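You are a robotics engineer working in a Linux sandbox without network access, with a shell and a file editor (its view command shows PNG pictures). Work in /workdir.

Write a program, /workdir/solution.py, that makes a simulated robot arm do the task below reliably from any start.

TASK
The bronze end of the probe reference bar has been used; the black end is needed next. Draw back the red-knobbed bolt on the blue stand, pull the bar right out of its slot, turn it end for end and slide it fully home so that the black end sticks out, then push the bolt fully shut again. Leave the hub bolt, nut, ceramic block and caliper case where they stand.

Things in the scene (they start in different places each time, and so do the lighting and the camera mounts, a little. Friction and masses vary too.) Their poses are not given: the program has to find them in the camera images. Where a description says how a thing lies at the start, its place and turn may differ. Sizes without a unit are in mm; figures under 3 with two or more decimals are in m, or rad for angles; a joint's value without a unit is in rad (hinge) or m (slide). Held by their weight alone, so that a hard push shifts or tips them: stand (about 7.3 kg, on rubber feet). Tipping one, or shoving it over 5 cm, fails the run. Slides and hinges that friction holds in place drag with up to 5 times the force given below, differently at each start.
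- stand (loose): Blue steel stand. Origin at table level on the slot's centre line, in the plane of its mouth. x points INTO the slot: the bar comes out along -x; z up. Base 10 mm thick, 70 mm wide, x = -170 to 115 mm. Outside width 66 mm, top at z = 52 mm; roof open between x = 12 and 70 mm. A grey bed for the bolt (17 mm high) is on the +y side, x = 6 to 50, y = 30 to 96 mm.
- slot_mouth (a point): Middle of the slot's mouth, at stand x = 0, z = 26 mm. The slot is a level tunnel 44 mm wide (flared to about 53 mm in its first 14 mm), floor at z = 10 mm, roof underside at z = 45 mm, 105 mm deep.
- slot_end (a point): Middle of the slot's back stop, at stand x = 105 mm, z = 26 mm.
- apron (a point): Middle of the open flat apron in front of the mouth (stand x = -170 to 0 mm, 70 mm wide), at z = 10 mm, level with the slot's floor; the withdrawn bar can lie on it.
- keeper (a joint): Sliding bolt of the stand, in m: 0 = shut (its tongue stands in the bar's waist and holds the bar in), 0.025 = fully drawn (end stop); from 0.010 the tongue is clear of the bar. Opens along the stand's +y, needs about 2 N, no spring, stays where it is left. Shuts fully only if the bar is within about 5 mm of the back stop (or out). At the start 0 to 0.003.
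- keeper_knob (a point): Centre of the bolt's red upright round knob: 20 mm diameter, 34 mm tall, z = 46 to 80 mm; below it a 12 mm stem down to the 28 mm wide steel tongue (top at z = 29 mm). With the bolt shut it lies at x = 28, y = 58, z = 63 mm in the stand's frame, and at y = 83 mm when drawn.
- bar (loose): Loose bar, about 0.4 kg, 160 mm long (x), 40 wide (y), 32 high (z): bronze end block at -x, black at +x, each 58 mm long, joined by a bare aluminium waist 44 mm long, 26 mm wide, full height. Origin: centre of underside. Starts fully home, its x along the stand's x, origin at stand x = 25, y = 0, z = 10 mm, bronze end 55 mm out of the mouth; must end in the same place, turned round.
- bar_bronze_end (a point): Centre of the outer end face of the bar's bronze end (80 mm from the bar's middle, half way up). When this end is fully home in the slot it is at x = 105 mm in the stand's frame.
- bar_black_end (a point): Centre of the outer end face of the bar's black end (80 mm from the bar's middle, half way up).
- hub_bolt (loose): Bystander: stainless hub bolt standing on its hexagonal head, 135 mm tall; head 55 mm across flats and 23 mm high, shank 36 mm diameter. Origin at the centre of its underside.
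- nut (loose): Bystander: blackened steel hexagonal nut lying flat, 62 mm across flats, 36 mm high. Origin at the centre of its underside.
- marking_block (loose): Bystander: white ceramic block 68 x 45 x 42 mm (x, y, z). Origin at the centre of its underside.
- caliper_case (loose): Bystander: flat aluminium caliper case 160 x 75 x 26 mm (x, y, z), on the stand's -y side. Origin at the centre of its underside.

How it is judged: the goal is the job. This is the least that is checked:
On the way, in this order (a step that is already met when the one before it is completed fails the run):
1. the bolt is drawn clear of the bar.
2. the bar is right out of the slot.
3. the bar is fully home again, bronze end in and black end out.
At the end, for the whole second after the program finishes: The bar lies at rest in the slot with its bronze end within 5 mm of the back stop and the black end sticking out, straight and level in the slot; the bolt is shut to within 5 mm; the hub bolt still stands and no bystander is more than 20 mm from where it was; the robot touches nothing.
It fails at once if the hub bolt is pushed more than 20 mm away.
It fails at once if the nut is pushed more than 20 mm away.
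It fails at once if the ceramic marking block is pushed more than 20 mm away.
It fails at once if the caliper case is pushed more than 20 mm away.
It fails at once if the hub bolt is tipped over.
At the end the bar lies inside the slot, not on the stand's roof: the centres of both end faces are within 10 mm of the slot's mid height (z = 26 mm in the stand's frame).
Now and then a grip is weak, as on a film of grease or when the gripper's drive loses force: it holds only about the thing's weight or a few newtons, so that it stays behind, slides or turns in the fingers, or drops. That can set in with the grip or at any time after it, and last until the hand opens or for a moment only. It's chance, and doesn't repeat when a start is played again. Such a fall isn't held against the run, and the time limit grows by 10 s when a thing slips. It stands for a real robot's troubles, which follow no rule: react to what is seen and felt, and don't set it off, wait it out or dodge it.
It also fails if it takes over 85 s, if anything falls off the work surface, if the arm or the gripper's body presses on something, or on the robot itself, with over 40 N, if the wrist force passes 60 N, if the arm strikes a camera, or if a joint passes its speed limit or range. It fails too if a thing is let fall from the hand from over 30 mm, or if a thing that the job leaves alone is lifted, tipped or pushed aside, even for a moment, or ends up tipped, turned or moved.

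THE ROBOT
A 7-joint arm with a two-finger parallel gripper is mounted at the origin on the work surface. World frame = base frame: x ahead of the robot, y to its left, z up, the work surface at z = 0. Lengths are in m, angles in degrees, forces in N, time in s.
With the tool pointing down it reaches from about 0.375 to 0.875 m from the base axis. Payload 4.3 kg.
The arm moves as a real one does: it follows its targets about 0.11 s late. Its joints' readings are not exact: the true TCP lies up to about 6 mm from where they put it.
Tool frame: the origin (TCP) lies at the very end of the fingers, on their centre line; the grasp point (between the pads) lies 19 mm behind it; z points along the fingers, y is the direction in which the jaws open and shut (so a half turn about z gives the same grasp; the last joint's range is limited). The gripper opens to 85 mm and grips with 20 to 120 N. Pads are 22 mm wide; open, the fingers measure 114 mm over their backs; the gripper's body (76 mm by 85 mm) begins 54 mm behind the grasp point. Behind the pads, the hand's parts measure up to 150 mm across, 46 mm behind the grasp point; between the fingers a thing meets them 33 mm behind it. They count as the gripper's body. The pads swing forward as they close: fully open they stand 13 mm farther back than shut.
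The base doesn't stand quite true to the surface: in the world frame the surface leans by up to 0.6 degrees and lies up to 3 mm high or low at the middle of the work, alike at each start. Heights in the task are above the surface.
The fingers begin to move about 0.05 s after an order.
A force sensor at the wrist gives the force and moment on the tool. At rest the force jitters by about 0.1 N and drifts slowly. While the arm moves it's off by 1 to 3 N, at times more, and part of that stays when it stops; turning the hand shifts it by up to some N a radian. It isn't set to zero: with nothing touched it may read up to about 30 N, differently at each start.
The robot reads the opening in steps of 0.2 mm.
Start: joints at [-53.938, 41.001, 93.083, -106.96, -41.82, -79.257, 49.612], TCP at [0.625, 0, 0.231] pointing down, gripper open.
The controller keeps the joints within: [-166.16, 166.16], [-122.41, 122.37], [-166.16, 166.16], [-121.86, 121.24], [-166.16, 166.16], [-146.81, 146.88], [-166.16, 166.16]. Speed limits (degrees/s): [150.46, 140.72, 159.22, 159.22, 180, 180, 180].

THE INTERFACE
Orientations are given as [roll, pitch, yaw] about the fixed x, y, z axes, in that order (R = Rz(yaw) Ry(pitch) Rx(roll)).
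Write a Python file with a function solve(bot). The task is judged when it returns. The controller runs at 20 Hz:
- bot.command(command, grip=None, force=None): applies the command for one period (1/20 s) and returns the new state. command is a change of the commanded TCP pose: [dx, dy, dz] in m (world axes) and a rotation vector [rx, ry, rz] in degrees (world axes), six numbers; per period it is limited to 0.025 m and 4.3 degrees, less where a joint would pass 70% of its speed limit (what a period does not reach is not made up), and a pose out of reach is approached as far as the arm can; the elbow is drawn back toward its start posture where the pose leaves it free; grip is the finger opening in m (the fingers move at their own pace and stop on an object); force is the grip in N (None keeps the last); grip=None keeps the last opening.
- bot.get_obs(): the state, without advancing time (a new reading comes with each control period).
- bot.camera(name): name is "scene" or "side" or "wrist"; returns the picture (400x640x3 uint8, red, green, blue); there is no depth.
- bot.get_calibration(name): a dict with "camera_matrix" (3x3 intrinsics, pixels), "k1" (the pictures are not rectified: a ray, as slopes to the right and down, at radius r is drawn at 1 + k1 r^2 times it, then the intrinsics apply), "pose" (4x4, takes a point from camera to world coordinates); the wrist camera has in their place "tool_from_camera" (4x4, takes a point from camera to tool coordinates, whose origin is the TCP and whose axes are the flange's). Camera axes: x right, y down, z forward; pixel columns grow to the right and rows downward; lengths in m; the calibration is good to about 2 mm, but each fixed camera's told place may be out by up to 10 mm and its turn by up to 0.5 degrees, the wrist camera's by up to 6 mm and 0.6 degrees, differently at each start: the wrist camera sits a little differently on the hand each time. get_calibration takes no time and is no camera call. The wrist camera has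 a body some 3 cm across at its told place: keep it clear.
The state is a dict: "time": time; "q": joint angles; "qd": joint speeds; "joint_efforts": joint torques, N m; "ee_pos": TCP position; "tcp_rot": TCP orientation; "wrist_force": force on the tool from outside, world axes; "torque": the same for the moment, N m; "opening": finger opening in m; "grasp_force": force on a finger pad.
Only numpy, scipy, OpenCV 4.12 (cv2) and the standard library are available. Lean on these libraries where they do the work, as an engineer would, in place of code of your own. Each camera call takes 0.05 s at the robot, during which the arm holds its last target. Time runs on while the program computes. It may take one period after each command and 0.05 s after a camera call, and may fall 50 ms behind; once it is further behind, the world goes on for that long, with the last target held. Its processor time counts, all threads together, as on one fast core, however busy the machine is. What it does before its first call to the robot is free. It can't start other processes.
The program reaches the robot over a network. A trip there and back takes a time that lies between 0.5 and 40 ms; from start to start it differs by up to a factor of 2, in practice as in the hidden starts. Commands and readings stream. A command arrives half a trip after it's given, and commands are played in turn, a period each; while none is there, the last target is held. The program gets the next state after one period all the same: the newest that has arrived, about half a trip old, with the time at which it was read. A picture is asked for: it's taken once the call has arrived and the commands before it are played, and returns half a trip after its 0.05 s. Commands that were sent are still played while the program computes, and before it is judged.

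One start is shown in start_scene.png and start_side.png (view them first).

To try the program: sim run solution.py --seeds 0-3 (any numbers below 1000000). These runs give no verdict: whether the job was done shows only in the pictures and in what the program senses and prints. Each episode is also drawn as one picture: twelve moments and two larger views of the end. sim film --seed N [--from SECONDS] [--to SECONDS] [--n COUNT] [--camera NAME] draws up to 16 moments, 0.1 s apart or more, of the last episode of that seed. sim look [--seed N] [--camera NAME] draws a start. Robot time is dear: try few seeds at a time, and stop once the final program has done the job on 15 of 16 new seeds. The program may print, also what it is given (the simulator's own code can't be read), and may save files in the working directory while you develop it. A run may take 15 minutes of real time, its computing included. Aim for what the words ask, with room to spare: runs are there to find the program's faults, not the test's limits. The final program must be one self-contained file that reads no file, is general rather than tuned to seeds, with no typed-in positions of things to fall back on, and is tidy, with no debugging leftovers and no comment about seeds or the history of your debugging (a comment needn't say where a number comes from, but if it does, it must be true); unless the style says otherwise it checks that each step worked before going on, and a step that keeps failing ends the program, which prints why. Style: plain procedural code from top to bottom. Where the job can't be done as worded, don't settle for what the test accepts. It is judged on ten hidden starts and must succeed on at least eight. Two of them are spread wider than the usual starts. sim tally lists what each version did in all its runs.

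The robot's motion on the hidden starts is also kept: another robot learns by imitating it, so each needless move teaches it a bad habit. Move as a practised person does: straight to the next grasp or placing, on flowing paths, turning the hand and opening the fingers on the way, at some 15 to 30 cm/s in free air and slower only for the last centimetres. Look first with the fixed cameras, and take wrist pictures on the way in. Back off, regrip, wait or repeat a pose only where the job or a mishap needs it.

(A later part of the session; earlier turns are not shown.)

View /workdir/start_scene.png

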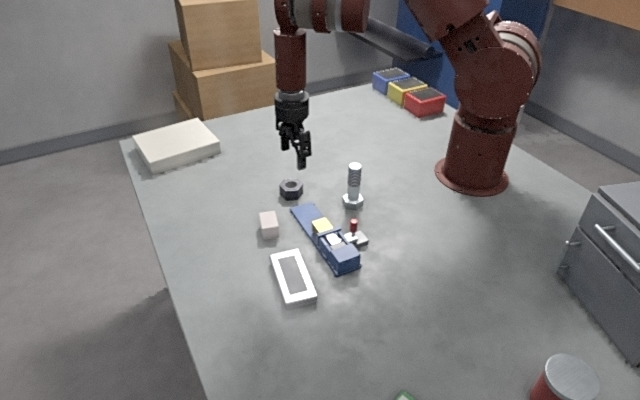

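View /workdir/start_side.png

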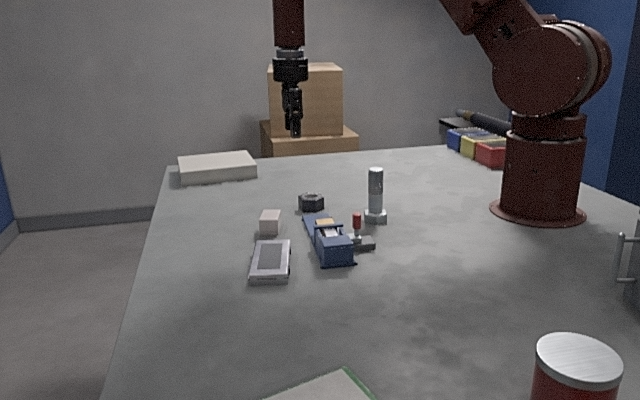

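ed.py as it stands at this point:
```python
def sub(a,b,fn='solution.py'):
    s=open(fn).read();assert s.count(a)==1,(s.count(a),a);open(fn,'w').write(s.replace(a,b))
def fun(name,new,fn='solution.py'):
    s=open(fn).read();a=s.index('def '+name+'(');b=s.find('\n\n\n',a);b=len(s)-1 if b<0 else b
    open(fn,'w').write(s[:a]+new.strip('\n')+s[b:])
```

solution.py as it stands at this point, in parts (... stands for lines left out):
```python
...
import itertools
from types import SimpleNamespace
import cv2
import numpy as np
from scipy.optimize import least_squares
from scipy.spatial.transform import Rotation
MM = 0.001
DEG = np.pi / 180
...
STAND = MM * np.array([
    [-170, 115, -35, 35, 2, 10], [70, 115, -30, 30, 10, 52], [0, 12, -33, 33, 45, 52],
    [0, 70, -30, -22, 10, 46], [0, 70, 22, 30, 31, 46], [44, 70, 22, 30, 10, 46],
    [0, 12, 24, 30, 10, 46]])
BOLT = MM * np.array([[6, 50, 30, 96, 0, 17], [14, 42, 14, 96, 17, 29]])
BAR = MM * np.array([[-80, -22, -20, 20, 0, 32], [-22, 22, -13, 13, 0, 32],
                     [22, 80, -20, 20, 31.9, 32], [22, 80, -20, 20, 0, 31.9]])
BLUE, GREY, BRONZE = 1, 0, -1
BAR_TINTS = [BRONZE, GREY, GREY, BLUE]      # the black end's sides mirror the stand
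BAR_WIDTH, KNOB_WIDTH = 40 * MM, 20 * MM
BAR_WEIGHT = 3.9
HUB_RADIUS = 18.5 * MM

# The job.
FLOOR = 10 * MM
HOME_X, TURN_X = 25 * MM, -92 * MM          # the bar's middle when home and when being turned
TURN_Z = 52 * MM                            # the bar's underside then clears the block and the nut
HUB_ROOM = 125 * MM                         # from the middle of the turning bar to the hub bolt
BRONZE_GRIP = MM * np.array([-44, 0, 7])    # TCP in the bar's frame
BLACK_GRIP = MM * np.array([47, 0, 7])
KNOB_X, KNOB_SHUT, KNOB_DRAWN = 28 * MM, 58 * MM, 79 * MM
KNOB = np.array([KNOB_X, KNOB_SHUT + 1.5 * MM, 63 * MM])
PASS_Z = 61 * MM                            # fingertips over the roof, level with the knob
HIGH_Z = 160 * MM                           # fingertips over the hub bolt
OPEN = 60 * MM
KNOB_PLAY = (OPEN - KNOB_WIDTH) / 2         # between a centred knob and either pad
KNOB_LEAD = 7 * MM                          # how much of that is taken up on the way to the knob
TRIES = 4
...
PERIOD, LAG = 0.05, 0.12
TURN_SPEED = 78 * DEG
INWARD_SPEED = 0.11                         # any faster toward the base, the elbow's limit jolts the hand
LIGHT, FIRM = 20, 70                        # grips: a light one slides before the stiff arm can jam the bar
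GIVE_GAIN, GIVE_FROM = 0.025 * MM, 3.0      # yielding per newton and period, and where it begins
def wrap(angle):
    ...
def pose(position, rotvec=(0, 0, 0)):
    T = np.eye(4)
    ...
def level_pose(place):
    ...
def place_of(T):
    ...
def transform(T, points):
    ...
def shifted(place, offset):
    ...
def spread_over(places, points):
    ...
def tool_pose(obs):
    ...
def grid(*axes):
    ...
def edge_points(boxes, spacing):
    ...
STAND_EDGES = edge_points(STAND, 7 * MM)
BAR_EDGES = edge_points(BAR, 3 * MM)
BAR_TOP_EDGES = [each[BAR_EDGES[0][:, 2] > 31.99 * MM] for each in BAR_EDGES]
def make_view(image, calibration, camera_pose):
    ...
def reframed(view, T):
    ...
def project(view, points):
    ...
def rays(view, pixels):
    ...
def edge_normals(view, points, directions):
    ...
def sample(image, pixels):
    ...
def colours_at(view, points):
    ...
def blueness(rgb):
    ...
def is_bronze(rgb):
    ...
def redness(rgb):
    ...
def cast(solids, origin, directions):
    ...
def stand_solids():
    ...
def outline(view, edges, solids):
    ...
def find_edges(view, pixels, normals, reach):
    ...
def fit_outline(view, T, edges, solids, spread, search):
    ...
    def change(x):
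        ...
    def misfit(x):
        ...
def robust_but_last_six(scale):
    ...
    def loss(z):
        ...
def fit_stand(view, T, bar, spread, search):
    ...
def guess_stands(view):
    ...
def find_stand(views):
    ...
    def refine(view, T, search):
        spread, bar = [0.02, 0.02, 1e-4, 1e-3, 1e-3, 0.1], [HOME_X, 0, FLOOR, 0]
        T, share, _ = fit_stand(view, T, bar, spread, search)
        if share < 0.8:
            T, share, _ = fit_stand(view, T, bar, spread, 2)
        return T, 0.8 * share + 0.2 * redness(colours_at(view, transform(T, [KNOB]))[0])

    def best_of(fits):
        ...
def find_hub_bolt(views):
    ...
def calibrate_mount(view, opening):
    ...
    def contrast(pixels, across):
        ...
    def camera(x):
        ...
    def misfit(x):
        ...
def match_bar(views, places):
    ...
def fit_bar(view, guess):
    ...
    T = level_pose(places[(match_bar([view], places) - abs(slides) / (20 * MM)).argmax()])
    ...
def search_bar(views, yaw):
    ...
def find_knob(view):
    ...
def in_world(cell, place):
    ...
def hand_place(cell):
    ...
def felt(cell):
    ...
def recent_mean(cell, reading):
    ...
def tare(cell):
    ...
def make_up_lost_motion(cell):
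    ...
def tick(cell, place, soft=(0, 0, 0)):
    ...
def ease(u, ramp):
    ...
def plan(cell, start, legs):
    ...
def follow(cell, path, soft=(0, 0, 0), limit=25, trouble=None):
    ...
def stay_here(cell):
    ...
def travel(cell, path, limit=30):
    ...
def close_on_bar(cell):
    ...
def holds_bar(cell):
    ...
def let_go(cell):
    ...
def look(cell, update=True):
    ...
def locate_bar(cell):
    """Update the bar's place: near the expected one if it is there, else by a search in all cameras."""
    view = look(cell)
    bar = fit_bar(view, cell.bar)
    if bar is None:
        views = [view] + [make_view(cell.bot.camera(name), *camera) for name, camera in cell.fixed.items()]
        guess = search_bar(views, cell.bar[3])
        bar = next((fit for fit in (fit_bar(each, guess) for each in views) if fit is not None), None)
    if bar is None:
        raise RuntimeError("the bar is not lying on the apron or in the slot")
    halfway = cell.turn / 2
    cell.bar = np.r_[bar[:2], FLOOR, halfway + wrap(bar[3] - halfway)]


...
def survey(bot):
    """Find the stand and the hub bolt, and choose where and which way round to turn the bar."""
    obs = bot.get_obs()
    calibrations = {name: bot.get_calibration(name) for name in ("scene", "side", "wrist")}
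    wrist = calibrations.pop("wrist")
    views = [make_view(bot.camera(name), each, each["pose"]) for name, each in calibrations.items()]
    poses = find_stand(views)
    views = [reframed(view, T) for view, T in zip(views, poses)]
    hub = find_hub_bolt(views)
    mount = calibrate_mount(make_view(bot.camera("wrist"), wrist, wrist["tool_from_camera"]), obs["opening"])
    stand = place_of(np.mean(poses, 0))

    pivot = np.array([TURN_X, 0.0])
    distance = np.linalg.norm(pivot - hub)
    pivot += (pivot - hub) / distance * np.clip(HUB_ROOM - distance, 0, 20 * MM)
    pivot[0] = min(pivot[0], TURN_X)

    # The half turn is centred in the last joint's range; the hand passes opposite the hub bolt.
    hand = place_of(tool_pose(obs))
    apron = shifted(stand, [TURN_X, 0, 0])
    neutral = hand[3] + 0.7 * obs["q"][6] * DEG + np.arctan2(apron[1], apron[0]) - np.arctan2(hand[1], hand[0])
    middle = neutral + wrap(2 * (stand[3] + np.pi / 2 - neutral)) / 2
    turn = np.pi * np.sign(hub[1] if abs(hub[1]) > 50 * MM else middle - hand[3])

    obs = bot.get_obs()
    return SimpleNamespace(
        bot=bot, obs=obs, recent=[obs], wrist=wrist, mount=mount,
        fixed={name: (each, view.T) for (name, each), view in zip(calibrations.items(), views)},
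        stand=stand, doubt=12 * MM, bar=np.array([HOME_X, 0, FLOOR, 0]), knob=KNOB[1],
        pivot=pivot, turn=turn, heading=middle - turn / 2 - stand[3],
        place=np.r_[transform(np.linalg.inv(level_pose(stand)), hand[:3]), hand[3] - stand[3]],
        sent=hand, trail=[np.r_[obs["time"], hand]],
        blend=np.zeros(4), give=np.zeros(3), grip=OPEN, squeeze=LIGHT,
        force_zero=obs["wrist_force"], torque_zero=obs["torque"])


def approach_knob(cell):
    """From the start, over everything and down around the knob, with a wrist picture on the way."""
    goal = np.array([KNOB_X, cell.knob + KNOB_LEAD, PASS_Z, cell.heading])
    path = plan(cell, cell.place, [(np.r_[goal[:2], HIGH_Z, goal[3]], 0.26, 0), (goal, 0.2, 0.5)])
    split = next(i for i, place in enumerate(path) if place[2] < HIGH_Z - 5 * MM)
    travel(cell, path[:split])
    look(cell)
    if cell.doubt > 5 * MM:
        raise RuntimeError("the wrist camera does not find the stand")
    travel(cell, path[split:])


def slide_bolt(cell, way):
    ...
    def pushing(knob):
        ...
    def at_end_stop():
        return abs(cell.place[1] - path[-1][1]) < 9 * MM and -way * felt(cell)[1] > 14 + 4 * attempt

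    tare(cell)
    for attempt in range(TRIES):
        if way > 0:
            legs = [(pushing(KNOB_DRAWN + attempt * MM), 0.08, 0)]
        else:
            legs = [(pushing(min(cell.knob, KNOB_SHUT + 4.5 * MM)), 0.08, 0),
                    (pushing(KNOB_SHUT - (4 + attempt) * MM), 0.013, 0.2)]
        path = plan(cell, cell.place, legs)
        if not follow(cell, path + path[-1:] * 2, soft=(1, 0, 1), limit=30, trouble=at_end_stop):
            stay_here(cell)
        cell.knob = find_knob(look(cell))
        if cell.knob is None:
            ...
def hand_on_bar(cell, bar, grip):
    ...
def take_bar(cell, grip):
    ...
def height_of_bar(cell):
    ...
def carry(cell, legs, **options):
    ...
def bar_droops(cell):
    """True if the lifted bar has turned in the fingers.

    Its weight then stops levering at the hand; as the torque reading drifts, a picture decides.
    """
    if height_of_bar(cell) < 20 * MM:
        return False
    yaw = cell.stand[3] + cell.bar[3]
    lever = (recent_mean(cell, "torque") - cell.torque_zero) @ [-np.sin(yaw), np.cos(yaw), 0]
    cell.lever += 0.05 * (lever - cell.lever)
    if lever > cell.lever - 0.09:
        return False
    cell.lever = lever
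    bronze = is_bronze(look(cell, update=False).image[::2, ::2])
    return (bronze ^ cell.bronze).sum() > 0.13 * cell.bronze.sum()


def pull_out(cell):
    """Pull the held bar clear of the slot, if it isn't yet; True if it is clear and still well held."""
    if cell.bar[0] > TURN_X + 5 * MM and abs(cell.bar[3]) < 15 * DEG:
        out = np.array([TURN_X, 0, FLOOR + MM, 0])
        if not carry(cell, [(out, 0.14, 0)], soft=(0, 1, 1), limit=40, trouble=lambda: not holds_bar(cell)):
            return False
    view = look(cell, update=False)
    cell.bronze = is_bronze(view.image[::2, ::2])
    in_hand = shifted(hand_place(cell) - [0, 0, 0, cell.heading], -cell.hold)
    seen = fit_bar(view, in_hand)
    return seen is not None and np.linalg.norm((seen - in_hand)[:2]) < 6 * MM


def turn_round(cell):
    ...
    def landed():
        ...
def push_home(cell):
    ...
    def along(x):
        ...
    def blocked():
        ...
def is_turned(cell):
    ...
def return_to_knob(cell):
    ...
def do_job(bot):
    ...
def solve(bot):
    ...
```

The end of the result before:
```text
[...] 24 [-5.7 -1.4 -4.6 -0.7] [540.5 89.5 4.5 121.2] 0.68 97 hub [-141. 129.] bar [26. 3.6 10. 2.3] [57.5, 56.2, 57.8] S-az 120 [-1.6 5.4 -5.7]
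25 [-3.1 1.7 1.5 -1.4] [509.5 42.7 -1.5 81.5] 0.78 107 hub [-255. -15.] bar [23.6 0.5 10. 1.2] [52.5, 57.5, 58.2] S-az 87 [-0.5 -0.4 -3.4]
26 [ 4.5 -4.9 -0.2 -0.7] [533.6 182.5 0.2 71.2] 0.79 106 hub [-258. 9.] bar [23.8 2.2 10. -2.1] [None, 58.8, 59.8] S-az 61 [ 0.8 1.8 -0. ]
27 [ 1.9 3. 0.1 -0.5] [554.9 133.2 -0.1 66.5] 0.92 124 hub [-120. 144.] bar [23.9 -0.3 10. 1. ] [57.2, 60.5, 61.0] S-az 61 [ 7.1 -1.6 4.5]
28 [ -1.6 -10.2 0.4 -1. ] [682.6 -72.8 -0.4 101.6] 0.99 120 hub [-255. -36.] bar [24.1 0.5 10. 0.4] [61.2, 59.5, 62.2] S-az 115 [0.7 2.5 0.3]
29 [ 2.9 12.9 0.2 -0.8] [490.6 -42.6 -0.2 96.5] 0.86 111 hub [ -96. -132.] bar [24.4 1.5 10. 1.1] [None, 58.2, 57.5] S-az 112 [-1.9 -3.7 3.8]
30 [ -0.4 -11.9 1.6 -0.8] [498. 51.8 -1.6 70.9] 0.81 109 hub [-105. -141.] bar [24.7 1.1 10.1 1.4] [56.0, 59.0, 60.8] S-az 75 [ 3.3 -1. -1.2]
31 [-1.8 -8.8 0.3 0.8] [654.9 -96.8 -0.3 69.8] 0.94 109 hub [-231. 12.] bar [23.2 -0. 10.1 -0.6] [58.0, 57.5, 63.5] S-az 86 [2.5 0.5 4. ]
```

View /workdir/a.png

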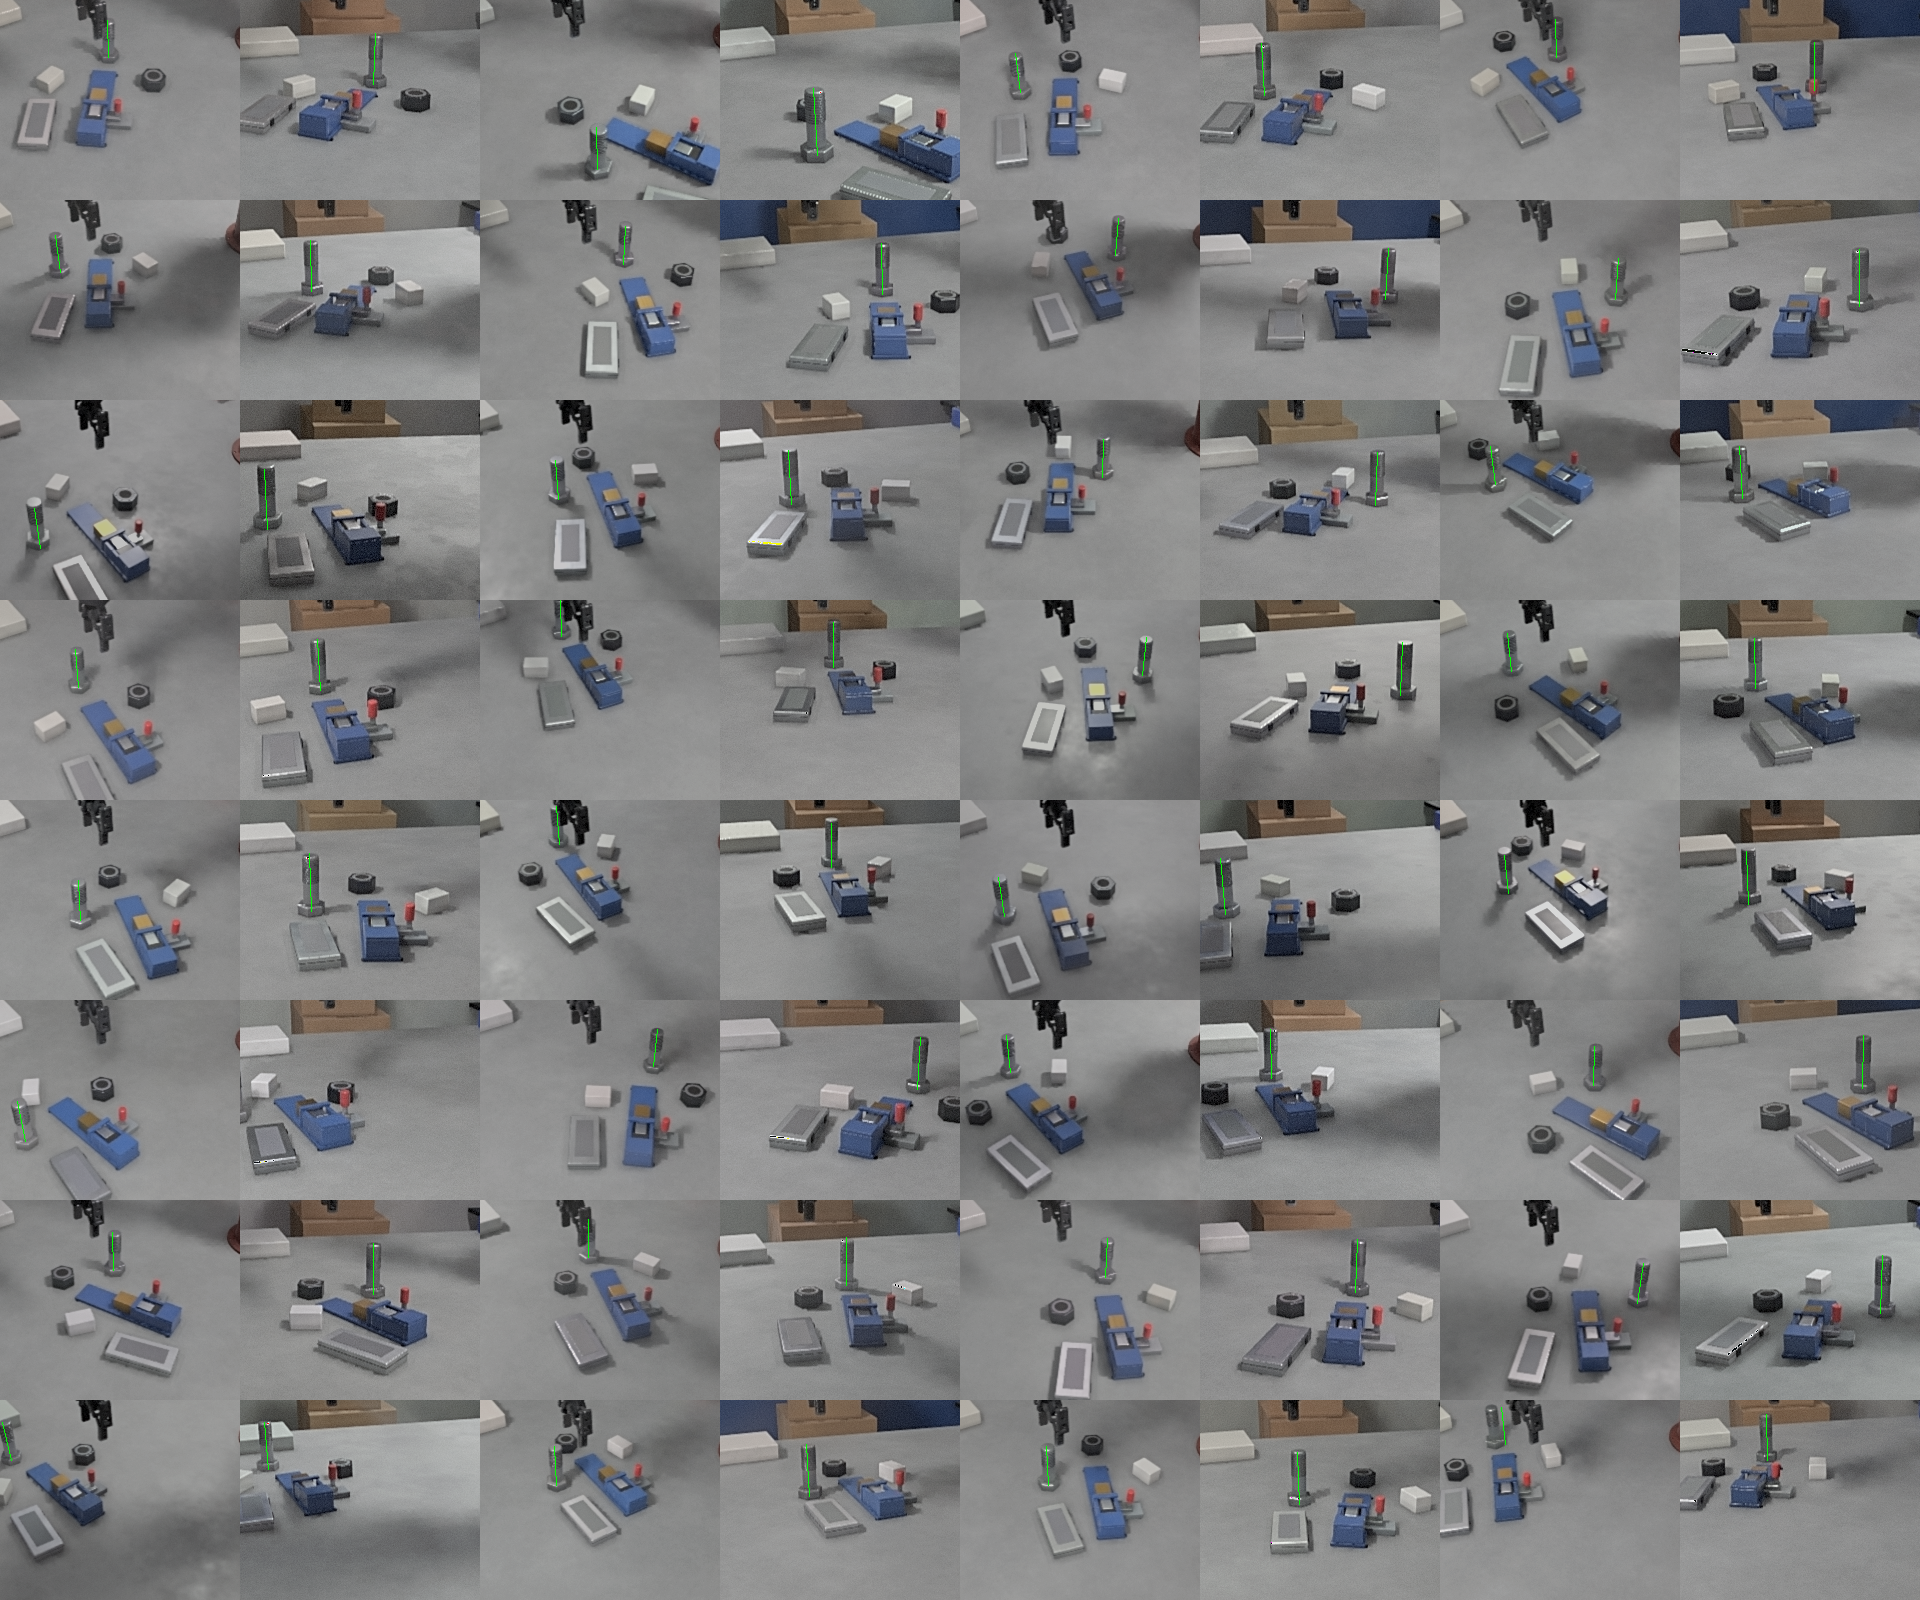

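```bash
cd /workdir; python3 - <<'E'
from ed import *
fun('look','''
def look(cell):
    """A wrist picture, its camera placed where the hand was a period before the picture came back."""
    before = cell.obs
    image = cell.bot.camera("wrist")
    cell.obs = cell.bot.get_obs()
    share = 1 - PERIOD / max(cell.obs["time"] - before["time"], PERIOD)
    step = np.linalg.inv(tool_pose(before)) @ tool_pose(cell.obs)
    hand = tool_pose(before) @ pose(share * step[:3, 3], share * Rotation.from_matrix(step[:3, :3]).as_rotvec())
    return reframed(make_view(image, cell.wrist, hand @ cell.mount), level_pose(cell.stand))


def refit_stand(cell, view, doubt):
    """Correct the stand's pose from a wrist view, and the view with it; True if the stand was seen.

    The joints' readings err differently from pose to pose, so the nearest picture is the one to trust.
    """
    spread = [doubt, doubt, doubt / 4, 0.2 * DEG, 0.2 * DEG, 0.5 * DEG]
    T, share, count = fit_stand(view, np.eye(4), cell.bar, spread, 2 * round(1200 * doubt))
    if count < 20 or share < 0.3:
        return False
    target = in_world(cell, cell.place)
    cell.stand = in_world(cell, place_of(T))
    cell.blend += target - in_world(cell, cell.place)
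    view.T = np.linalg.inv(level_pose(place_of(T))) @ view.T
    return True
''')
sub("    view = look(cell)\n    bar =","    view = look(cell)\n    refit_stand(cell, view, 2 * MM)\n    bar =")
sub('''    look(cell)
    if cell.doubt > 5 * MM:
''','''    if not refit_stand(cell, look(cell), 16 * MM):
''')
sub("        cell.knob = find_knob(look(cell))\n","        view = look(cell)\n        refit_stand(cell, view, 2 * MM)\n        cell.knob = find_knob(view)\n")
s=open('solution.py').read().replace("look(cell, update=False)","look(cell)").replace("doubt=12 * MM, ","");open('solution.py','w').write(s)
sub('''    mount = calibrate_mount(make_view(bot.camera("wrist"), wrist, wrist["tool_from_camera"]), obs["opening"])
    stand = place_of(np.mean(poses, 0))
''','''    picture = bot.camera("wrist")
    mount = calibrate_mount(make_view(picture, wrist, wrist["tool_from_camera"]), obs["opening"])
    stand = place_of(np.mean(poses, 0))
    T, share, count = fit_stand(make_view(picture, wrist, tool_pose(obs) @ mount), level_pose(stand), BAR_AT_START,
                                [0.016, 0.016, 0.003, 0.2 * DEG, 0.2 * DEG, DEG], 32)
    if share > 0.7 and count > 80:
        stand = place_of(T)
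''')
sub("bar=np.array([HOME_X, 0, FLOOR, 0])","bar=BAR_AT_START.copy()")
sub("        spread, bar = [0.02, 0.02, 1e-4, 1e-3, 1e-3, 0.1], [HOME_X, 0, FLOOR, 0]\n        T, share, _ = fit_stand(view, T, bar, spread, search)","        spread = [0.02, 0.02, 1e-4, 1e-3, 1e-3, 0.1]\n        T, share, _ = fit_stand(view, T, BAR_AT_START, spread, search)")
sub("fit_stand(view, T, bar, spread, 2)","fit_stand(view, T, BAR_AT_START, spread, 2)")
sub("TURN_Z = 52","BAR_AT_START = np.array([HOME_X, 0, FLOOR, 0])\nTURN_Z = 52")
s=open('wrap.txt').read().replace("r.image.astype(np.uint8)","np.clip(r.image,0,255).astype(np.uint8)");open('wrap.txt','w').write(s)
E
cat solution.py wrap.txt > dev.py; sim run dev.py --seeds 5-7
```

```text
seed 5: ran (20.17 s, 0.07 s of it while the program computed)
  peaks (forces smoothed over 0.04 s; joint_speed as a share of its limit): {'wrist_N': 25.54, 'joint_speed': 0.84}
  printed:
    stand [486.3 121.7  -0.9  76.2] pivot [-92.   0.] turn -180 yaw0 76
    1.48 fit_stand (0.85, 99, array([ 0.4, -1.5,  0.3, -0. ])) hand [  1.4  13.2 173.5 -18.1] F [-0.1  0.8 -0.9] open 59.9 0N
    3.09 fit_stand (0.61, 56, array([ 0.8, -1.5, -0.4, -0.2])) hand [28.4 97.2 60.6 -0.5] F [-0.2 -3.   3.4] open 59.9 2N
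    3.09 find_knob 78.5 hand [27.2 98.9 61.  -0.3] F [-0.2 -3.   3.4] open 59.9 2N
    3.09 slide_bolt None hand [27.2 98.9 61.  -0.3] F [-0.2 -3.   3.4] open 59.9 2N
    4.79 close_on_bar True hand [-19.7   0.5  15.5  -0.1] F [-0.8  1.3 -2.9] open 39.7 21N
    6.10 fit_bar [-94.9  -0.5  12.1  -0. ] hand [-138.2   -0.4   17.2   -0.2] F [ 0.4  0.1 -3.1] open 39.7 21N
    6.10 pull_out True hand [-138.2   -0.4   17.2   -0.2] F [ 0.4  0.1 -3.1] open 39.7 21N
    6.82 droop picture False 0.028
    8.53 droop picture True 0.317
    the bar has slipped: setting it down
    9.68 turn_round None hand [ -57.9   27.1   17.4 -143.6] F [ 2.6 -2.2  1.3] open 39.7 14N
    9.95 fit_stand (0.61, 31, array([-1.8,  0.4, -0. ,  0.1])) hand [ -57.4   27.3   15.9 -143.6] F [ 2.  -2.5  0.6] open 59.9 0N
    9.95 fit_bar [ -90.7    1.4   10.9 -143.7] hand [ -55.5   27.    15.9 -143.7] F [ 2.  -2.5  0.6] open 59.9 0N
    the bar is not turned yet: taking it again
    10.50 close_on_bar True hand [ -55.6   27.5   16.4 -143.8] F [1.3 1.2 2.5] open 39.7 21N
    10.57 fit_bar [ -91.2    1.6   11.  -143.5] hand [ -55.6   27.3   16.5 -143.8] F [ 0.1  0.1 -2.3] open 39.7 20N
    10.57 pull_out True hand [ -55.6   27.3   16.5 -143.8] F [ 0.1  0.1 -2.3] open 39.7 20N
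    12.22 turn_round None hand [ -46.4    0.1   18.4 -179.8] F [-0.7 -1.2 -2.7] open 39.7 16N
    12.48 fit_stand (0.59, 35, array([-0. ,  0.7, -0.2, -0. ])) hand [ -49.    -0.7   18.6 -180.1] F [-0.7 -0.9  0.2] open 59.9 0N
    12.48 fit_bar [ -92.2    0.4   10.8 -179.5] hand [ -49.    -1.4   18.8 -180.1] F [-0.7 -0.9  0.2] open 59.9 0N
    13.58 close_on_bar True hand [-140.4    0.1   17.  -179.7] F [-4.9 -0.8 16.9] open 39.7 21N
    15.08 push_home True hand [ -23.7   -0.1   18.4 -179.8] F [-27.2   5.8  -4.1] open 39.7 21N
    16.88 return_to_knob None hand [  30.4   70.6   61.  -179.8] F [ 1.2 -0.6 -0.2] open 59.9 0N
    18.30 fit_stand (0.68, 57, array([ 0.5, -1. , -0.3, -0. ])) hand [  27.1   36.8   60.5 -180. ] F [ 1.1 14.9 -6. ] open 59.9 7N
    18.30 find_knob 59.5 hand [  26.7   37.9   60.8 -180. ] F [ 1.1 14.9 -6. ] open 59.9 7N
    18.30 slide_bolt None hand [  26.7   37.9   60.8 -180. ] F [ 1.1 14.9 -6. ] open 59.9 7N
    done: the bar is home with its black end out and the bolt is shut
    log 7
seed 6: ran (22.68 s, 0.07 s of it while the program computed)
  peaks (forces smoothed over 0.04 s; joint_speed as a share of its limit): {'wrist_N': 34.16, 'joint_speed': 0.79}
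  printed:
    stand [494.1   3.6  -0.6  82.3] pivot [-92.   -4.6] turn 180 yaw0 -98
    1.67 fit_stand (0.93, 89, array([ 1.1, -1.9, -1.4, -0.1])) hand [  27.6   37.4  169.8 -165.6] F [-2.4  0.1  0.5] open 59.9 0N
    3.33 fit_stand (0.55, 45, array([ 0.2, -1.3,  0.2, -0.2])) hand [  29.1   98.    60.7 -179.5] F [ 0.1 -4.   5.1] open 59.9 2N
    3.33 find_knob 78.0 hand [  28.6   99.3   60.5 -179.3] F [ 0.1 -4.   5.1] open 59.9 2N
    3.33 slide_bolt None hand [  28.6   99.3   60.5 -179.3] F [ 0.1 -4.   5.1] open 59.9 2N
    5.03 close_on_bar True hand [ -18.6   -0.8   15.4 -179.7] F [-4.7  1.3 -2.6] open 39.7 22N
    6.35 fit_bar [-85.5   0.2  10.8  -0.2] hand [-136.2    0.2   15.8 -180.1] F [-0.7  0.1  1.5] open 39.7 20N
    6.35 pull_out False hand [-136.2    0.2   15.8 -180.1] F [-0.7  0.1  1.5] open 39.7 20N
    6.61 fit_stand (0.61, 23, array([ 0.3,  1.7,  0.1, -0.3])) hand [-135.5    0.6   16.  -179.8] F [-0.2  0.1  0.3] open 59.9 0N
    6.61 fit_bar [-86.4  -1.9  11.4  -0.1] hand [-135.7   -1.7   15.9 -179.6] F [-0.2  0.1  0.3] open 59.9 0N
    the bar is not turned yet: taking it again
    7.16 close_on_bar True hand [-128.5   -3.7   17.3 -179.8] F [ 0.  -0.3  6. ] open 39.7 20N
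    7.53 fit_bar [-87.7  -4.2  11.8   0. ] hand [-131.3   -4.1   19.4 -179.9] F [-0.1 -0.5 -2.3] open 39.7 20N
    7.53 pull_out True hand [-131.3   -4.1   19.4 -179.9] F [-0.1 -0.5 -2.3] open 39.7 20N
    8.04 droop picture True 0.516
    8.04 turn_round None hand [-134.    -0.8   53.5 -178.7] F [-0.4 -0.4  0.3] open 28.6 0N
    8.45 fit_stand (0.57, 29, array([-0.4,  0.3, -0.1,  0.2])) hand [-134.7   -8.3   57.3 -177.5] F [ 0.2 -0.2 -0.1] open 59.9 0N
    8.45 fit_bar [-89.8   5.6  10.2  -0.7] hand [-134.4   -8.2   57.3 -177.6] F [ 0.2 -0.2 -0.1] open 59.9 0N
    the bar is not turned yet: taking it again
    10.10 close_on_bar True hand [-133.3    7.4   16.3 -180.7] F [ 0.3  0.1 -2.3] open 39.7 23N
    10.17 fit_bar [-89.6   6.4  11.4  -1.2] hand [-133.5    6.7   17.2 -180.7] F [-0.  -0.3 -2.4] open 39.7 23N
    10.17 pull_out True hand [-133.5    6.7   17.2 -180.7] F [-0.  -0.3 -2.4] open 39.7 23N
    13.42 turn_round None hand [-47.1   2.9  17.8   0.1] F [ 1.9  5.2 -3.2] open 39.7 21N
    13.68 fit_stand (0.62, 32, array([0.4, 0.4, 1. , 0.3])) hand [-48.8   3.1  16.   -0.1] F [1.6 4.6 0.5] open 59.9 0N
    13.68 fit_bar [-89.9   3.2  10.2 179.1] hand [-49.2   2.9  15.   -0.3] F [1.6 4.6 0.5] open 59.9 0N
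    14.78 close_on_bar True hand [-137.3    7.7   14.9   -1. ] F [ 0.8  1.1 -2.4] open 40.0 20N
    14.98 push_home False hand [-136.7    5.2   14.5   -0.8] F [-10.8   5.2  44.2] open 40.0 25N
    15.25 fit_stand (0.85, 34, array([ 0.2,  0.7, -0. , -0. ])) hand [-134.7    5.7   14.    -0.4] F [ 0.5  0.1 -0.1] open 59.9 0N
    15.25 fit_bar [-85.9   2.4  10.9 178.7] hand [-134.9    5.    14.1   -0.3] F [ 0.5  0.1 -0.1] open 59.9 0N
    the bar is not home yet: taking it again
    15.80 close_on_bar True hand [-133.     3.1   17.3   -1.2] F [ 0.1 -0.1 -1.9] open 39.7 20N
    17.40 push_home True hand [-21.8   0.4  18.   -0.2] F [-18.   -2.4  -3.5] open 39.7 21N
    19.25 return_to_knob None hand [25.8 72.9 60.4  0.2] F [ 0.3  0.7 -0.4] open 59.9 0N
    20.82 fit_stand (0.74, 63, array([ 0.2, -1.6,  0.2,  0. ])) hand [28.3 36.2 60.9  0. ] F [ 2.4 13.4 13. ] open 59.9 7N
    20.82 find_knob 58.5 hand [28.1 37.7 60.6  0. ] F [ 2.4 13.4 13. ] open 59.9 7N
    20.82 slide_bolt None hand [28.1 37.7 60.6  0. ] F [ 2.4 13.4 13. ] open 59.9 7N
    done: the bar is home with its black end out and the bolt is shut
    log 8
seed 7: ran (17.69 s, 0.07 s of it while the program computed)
  peaks (forces smoothed over 0.04 s; joint_speed as a share of its limit): {'wrist_N': 38.34, 'joint_speed': 0.5}
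  printed:
    stand [589.3 140.1  -0.2  72.3] pivot [-92.   0.] turn 180 yaw0 -108
    1.82 fit_stand (0.9, 113, array([ 2.4, -3.1, -1.1, -0.1])) hand [  14.7   50.5  165.2 -169.3] F [-3.2  0.3  1.3] open 59.9 0N
    3.49 fit_stand (0.48, 42, array([ 0.3, -2.1,  0.2, -0.3])) hand [  29.    99.7   60.9 -179.8] F [-1.4 -6.2 -1.9] open 59.9 3N
    3.49 find_knob 80.2 hand [  28.3  101.9   60.7 -179.6] F [-1.4 -6.2 -1.9] open 59.9 3N
    3.49 slide_bolt None hand [  28.3  101.9   60.7 -179.6] F [-1.4 -6.2 -1.9] open 59.9 3N
    5.19 close_on_bar True hand [ -20.     0.2   14.2 -180. ] F [-0.4  0.7 -4.1] open 39.7 22N
    6.50 fit_bar [-95.7  -1.9  11.4   0.1] hand [-139.2   -1.6   14.9 -180.1] F [ 0.2 -0.2 -4.8] open 39.7 22N
    6.50 pull_out True hand [-139.2   -1.6   14.9 -180.1] F [ 0.2 -0.2 -4.8] open 39.7 22N
    9.70 turn_round None hand [-48.9  -0.6  16.2  -0.1] F [ 3.4  1.5 -5.1] open 39.7 20N
    9.97 fit_stand (0.45, 24, array([-0.6,  2.5,  0.9,  0.6])) hand [-45.4   0.3  13.    0.2] F [2.6 1.1 0.3] open 59.9 0N
    9.97 fit_bar [ -88.1   -2.1    9.9 -179.5] hand [-44.8  -1.8  12.1  -0.4] F [2.6 1.1 0.3] open 59.9 0N
    11.07 close_on_bar True hand [-135.    -2.6   15.8    0.6] F [-8.4 -3.7 33.5] open 39.7 23N
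    12.67 push_home True hand [-22.7  -0.7  19.6  -0.2] F [-24.7  -1.1  -6.3] open 39.7 22N
    14.42 return_to_knob None hand [29.3 73.6 60.3  0.1] F [ 1.3 -0.5 -0.4] open 59.9 0N
    15.82 fit_stand (0.67, 60, array([ 0.8, -1.7,  0.3, -0. ])) hand [26.1 35.9 60.9 -0.2] F [-2.  25.8 15.7] open 60.2 13N
    15.82 find_knob 57.8 hand [25.3 37.6 60.6 -0.1] F [-2.  25.8 15.7] open 60.2 13N
    15.82 slide_bolt None hand [25.3 37.6 60.6 -0.1] F [-2.  25.8 15.7] open 60.2 13N
    done: the bar is home with its black end out and the bolt is shut
    log 6
seed 5 drawn, picture: /workdir/pics/film_43_5.png
seed 6 drawn, picture: /workdir/pics/film_43_6.png
seed 7 drawn, picture: /workdir/pics/film_43_7.png
3 run
```

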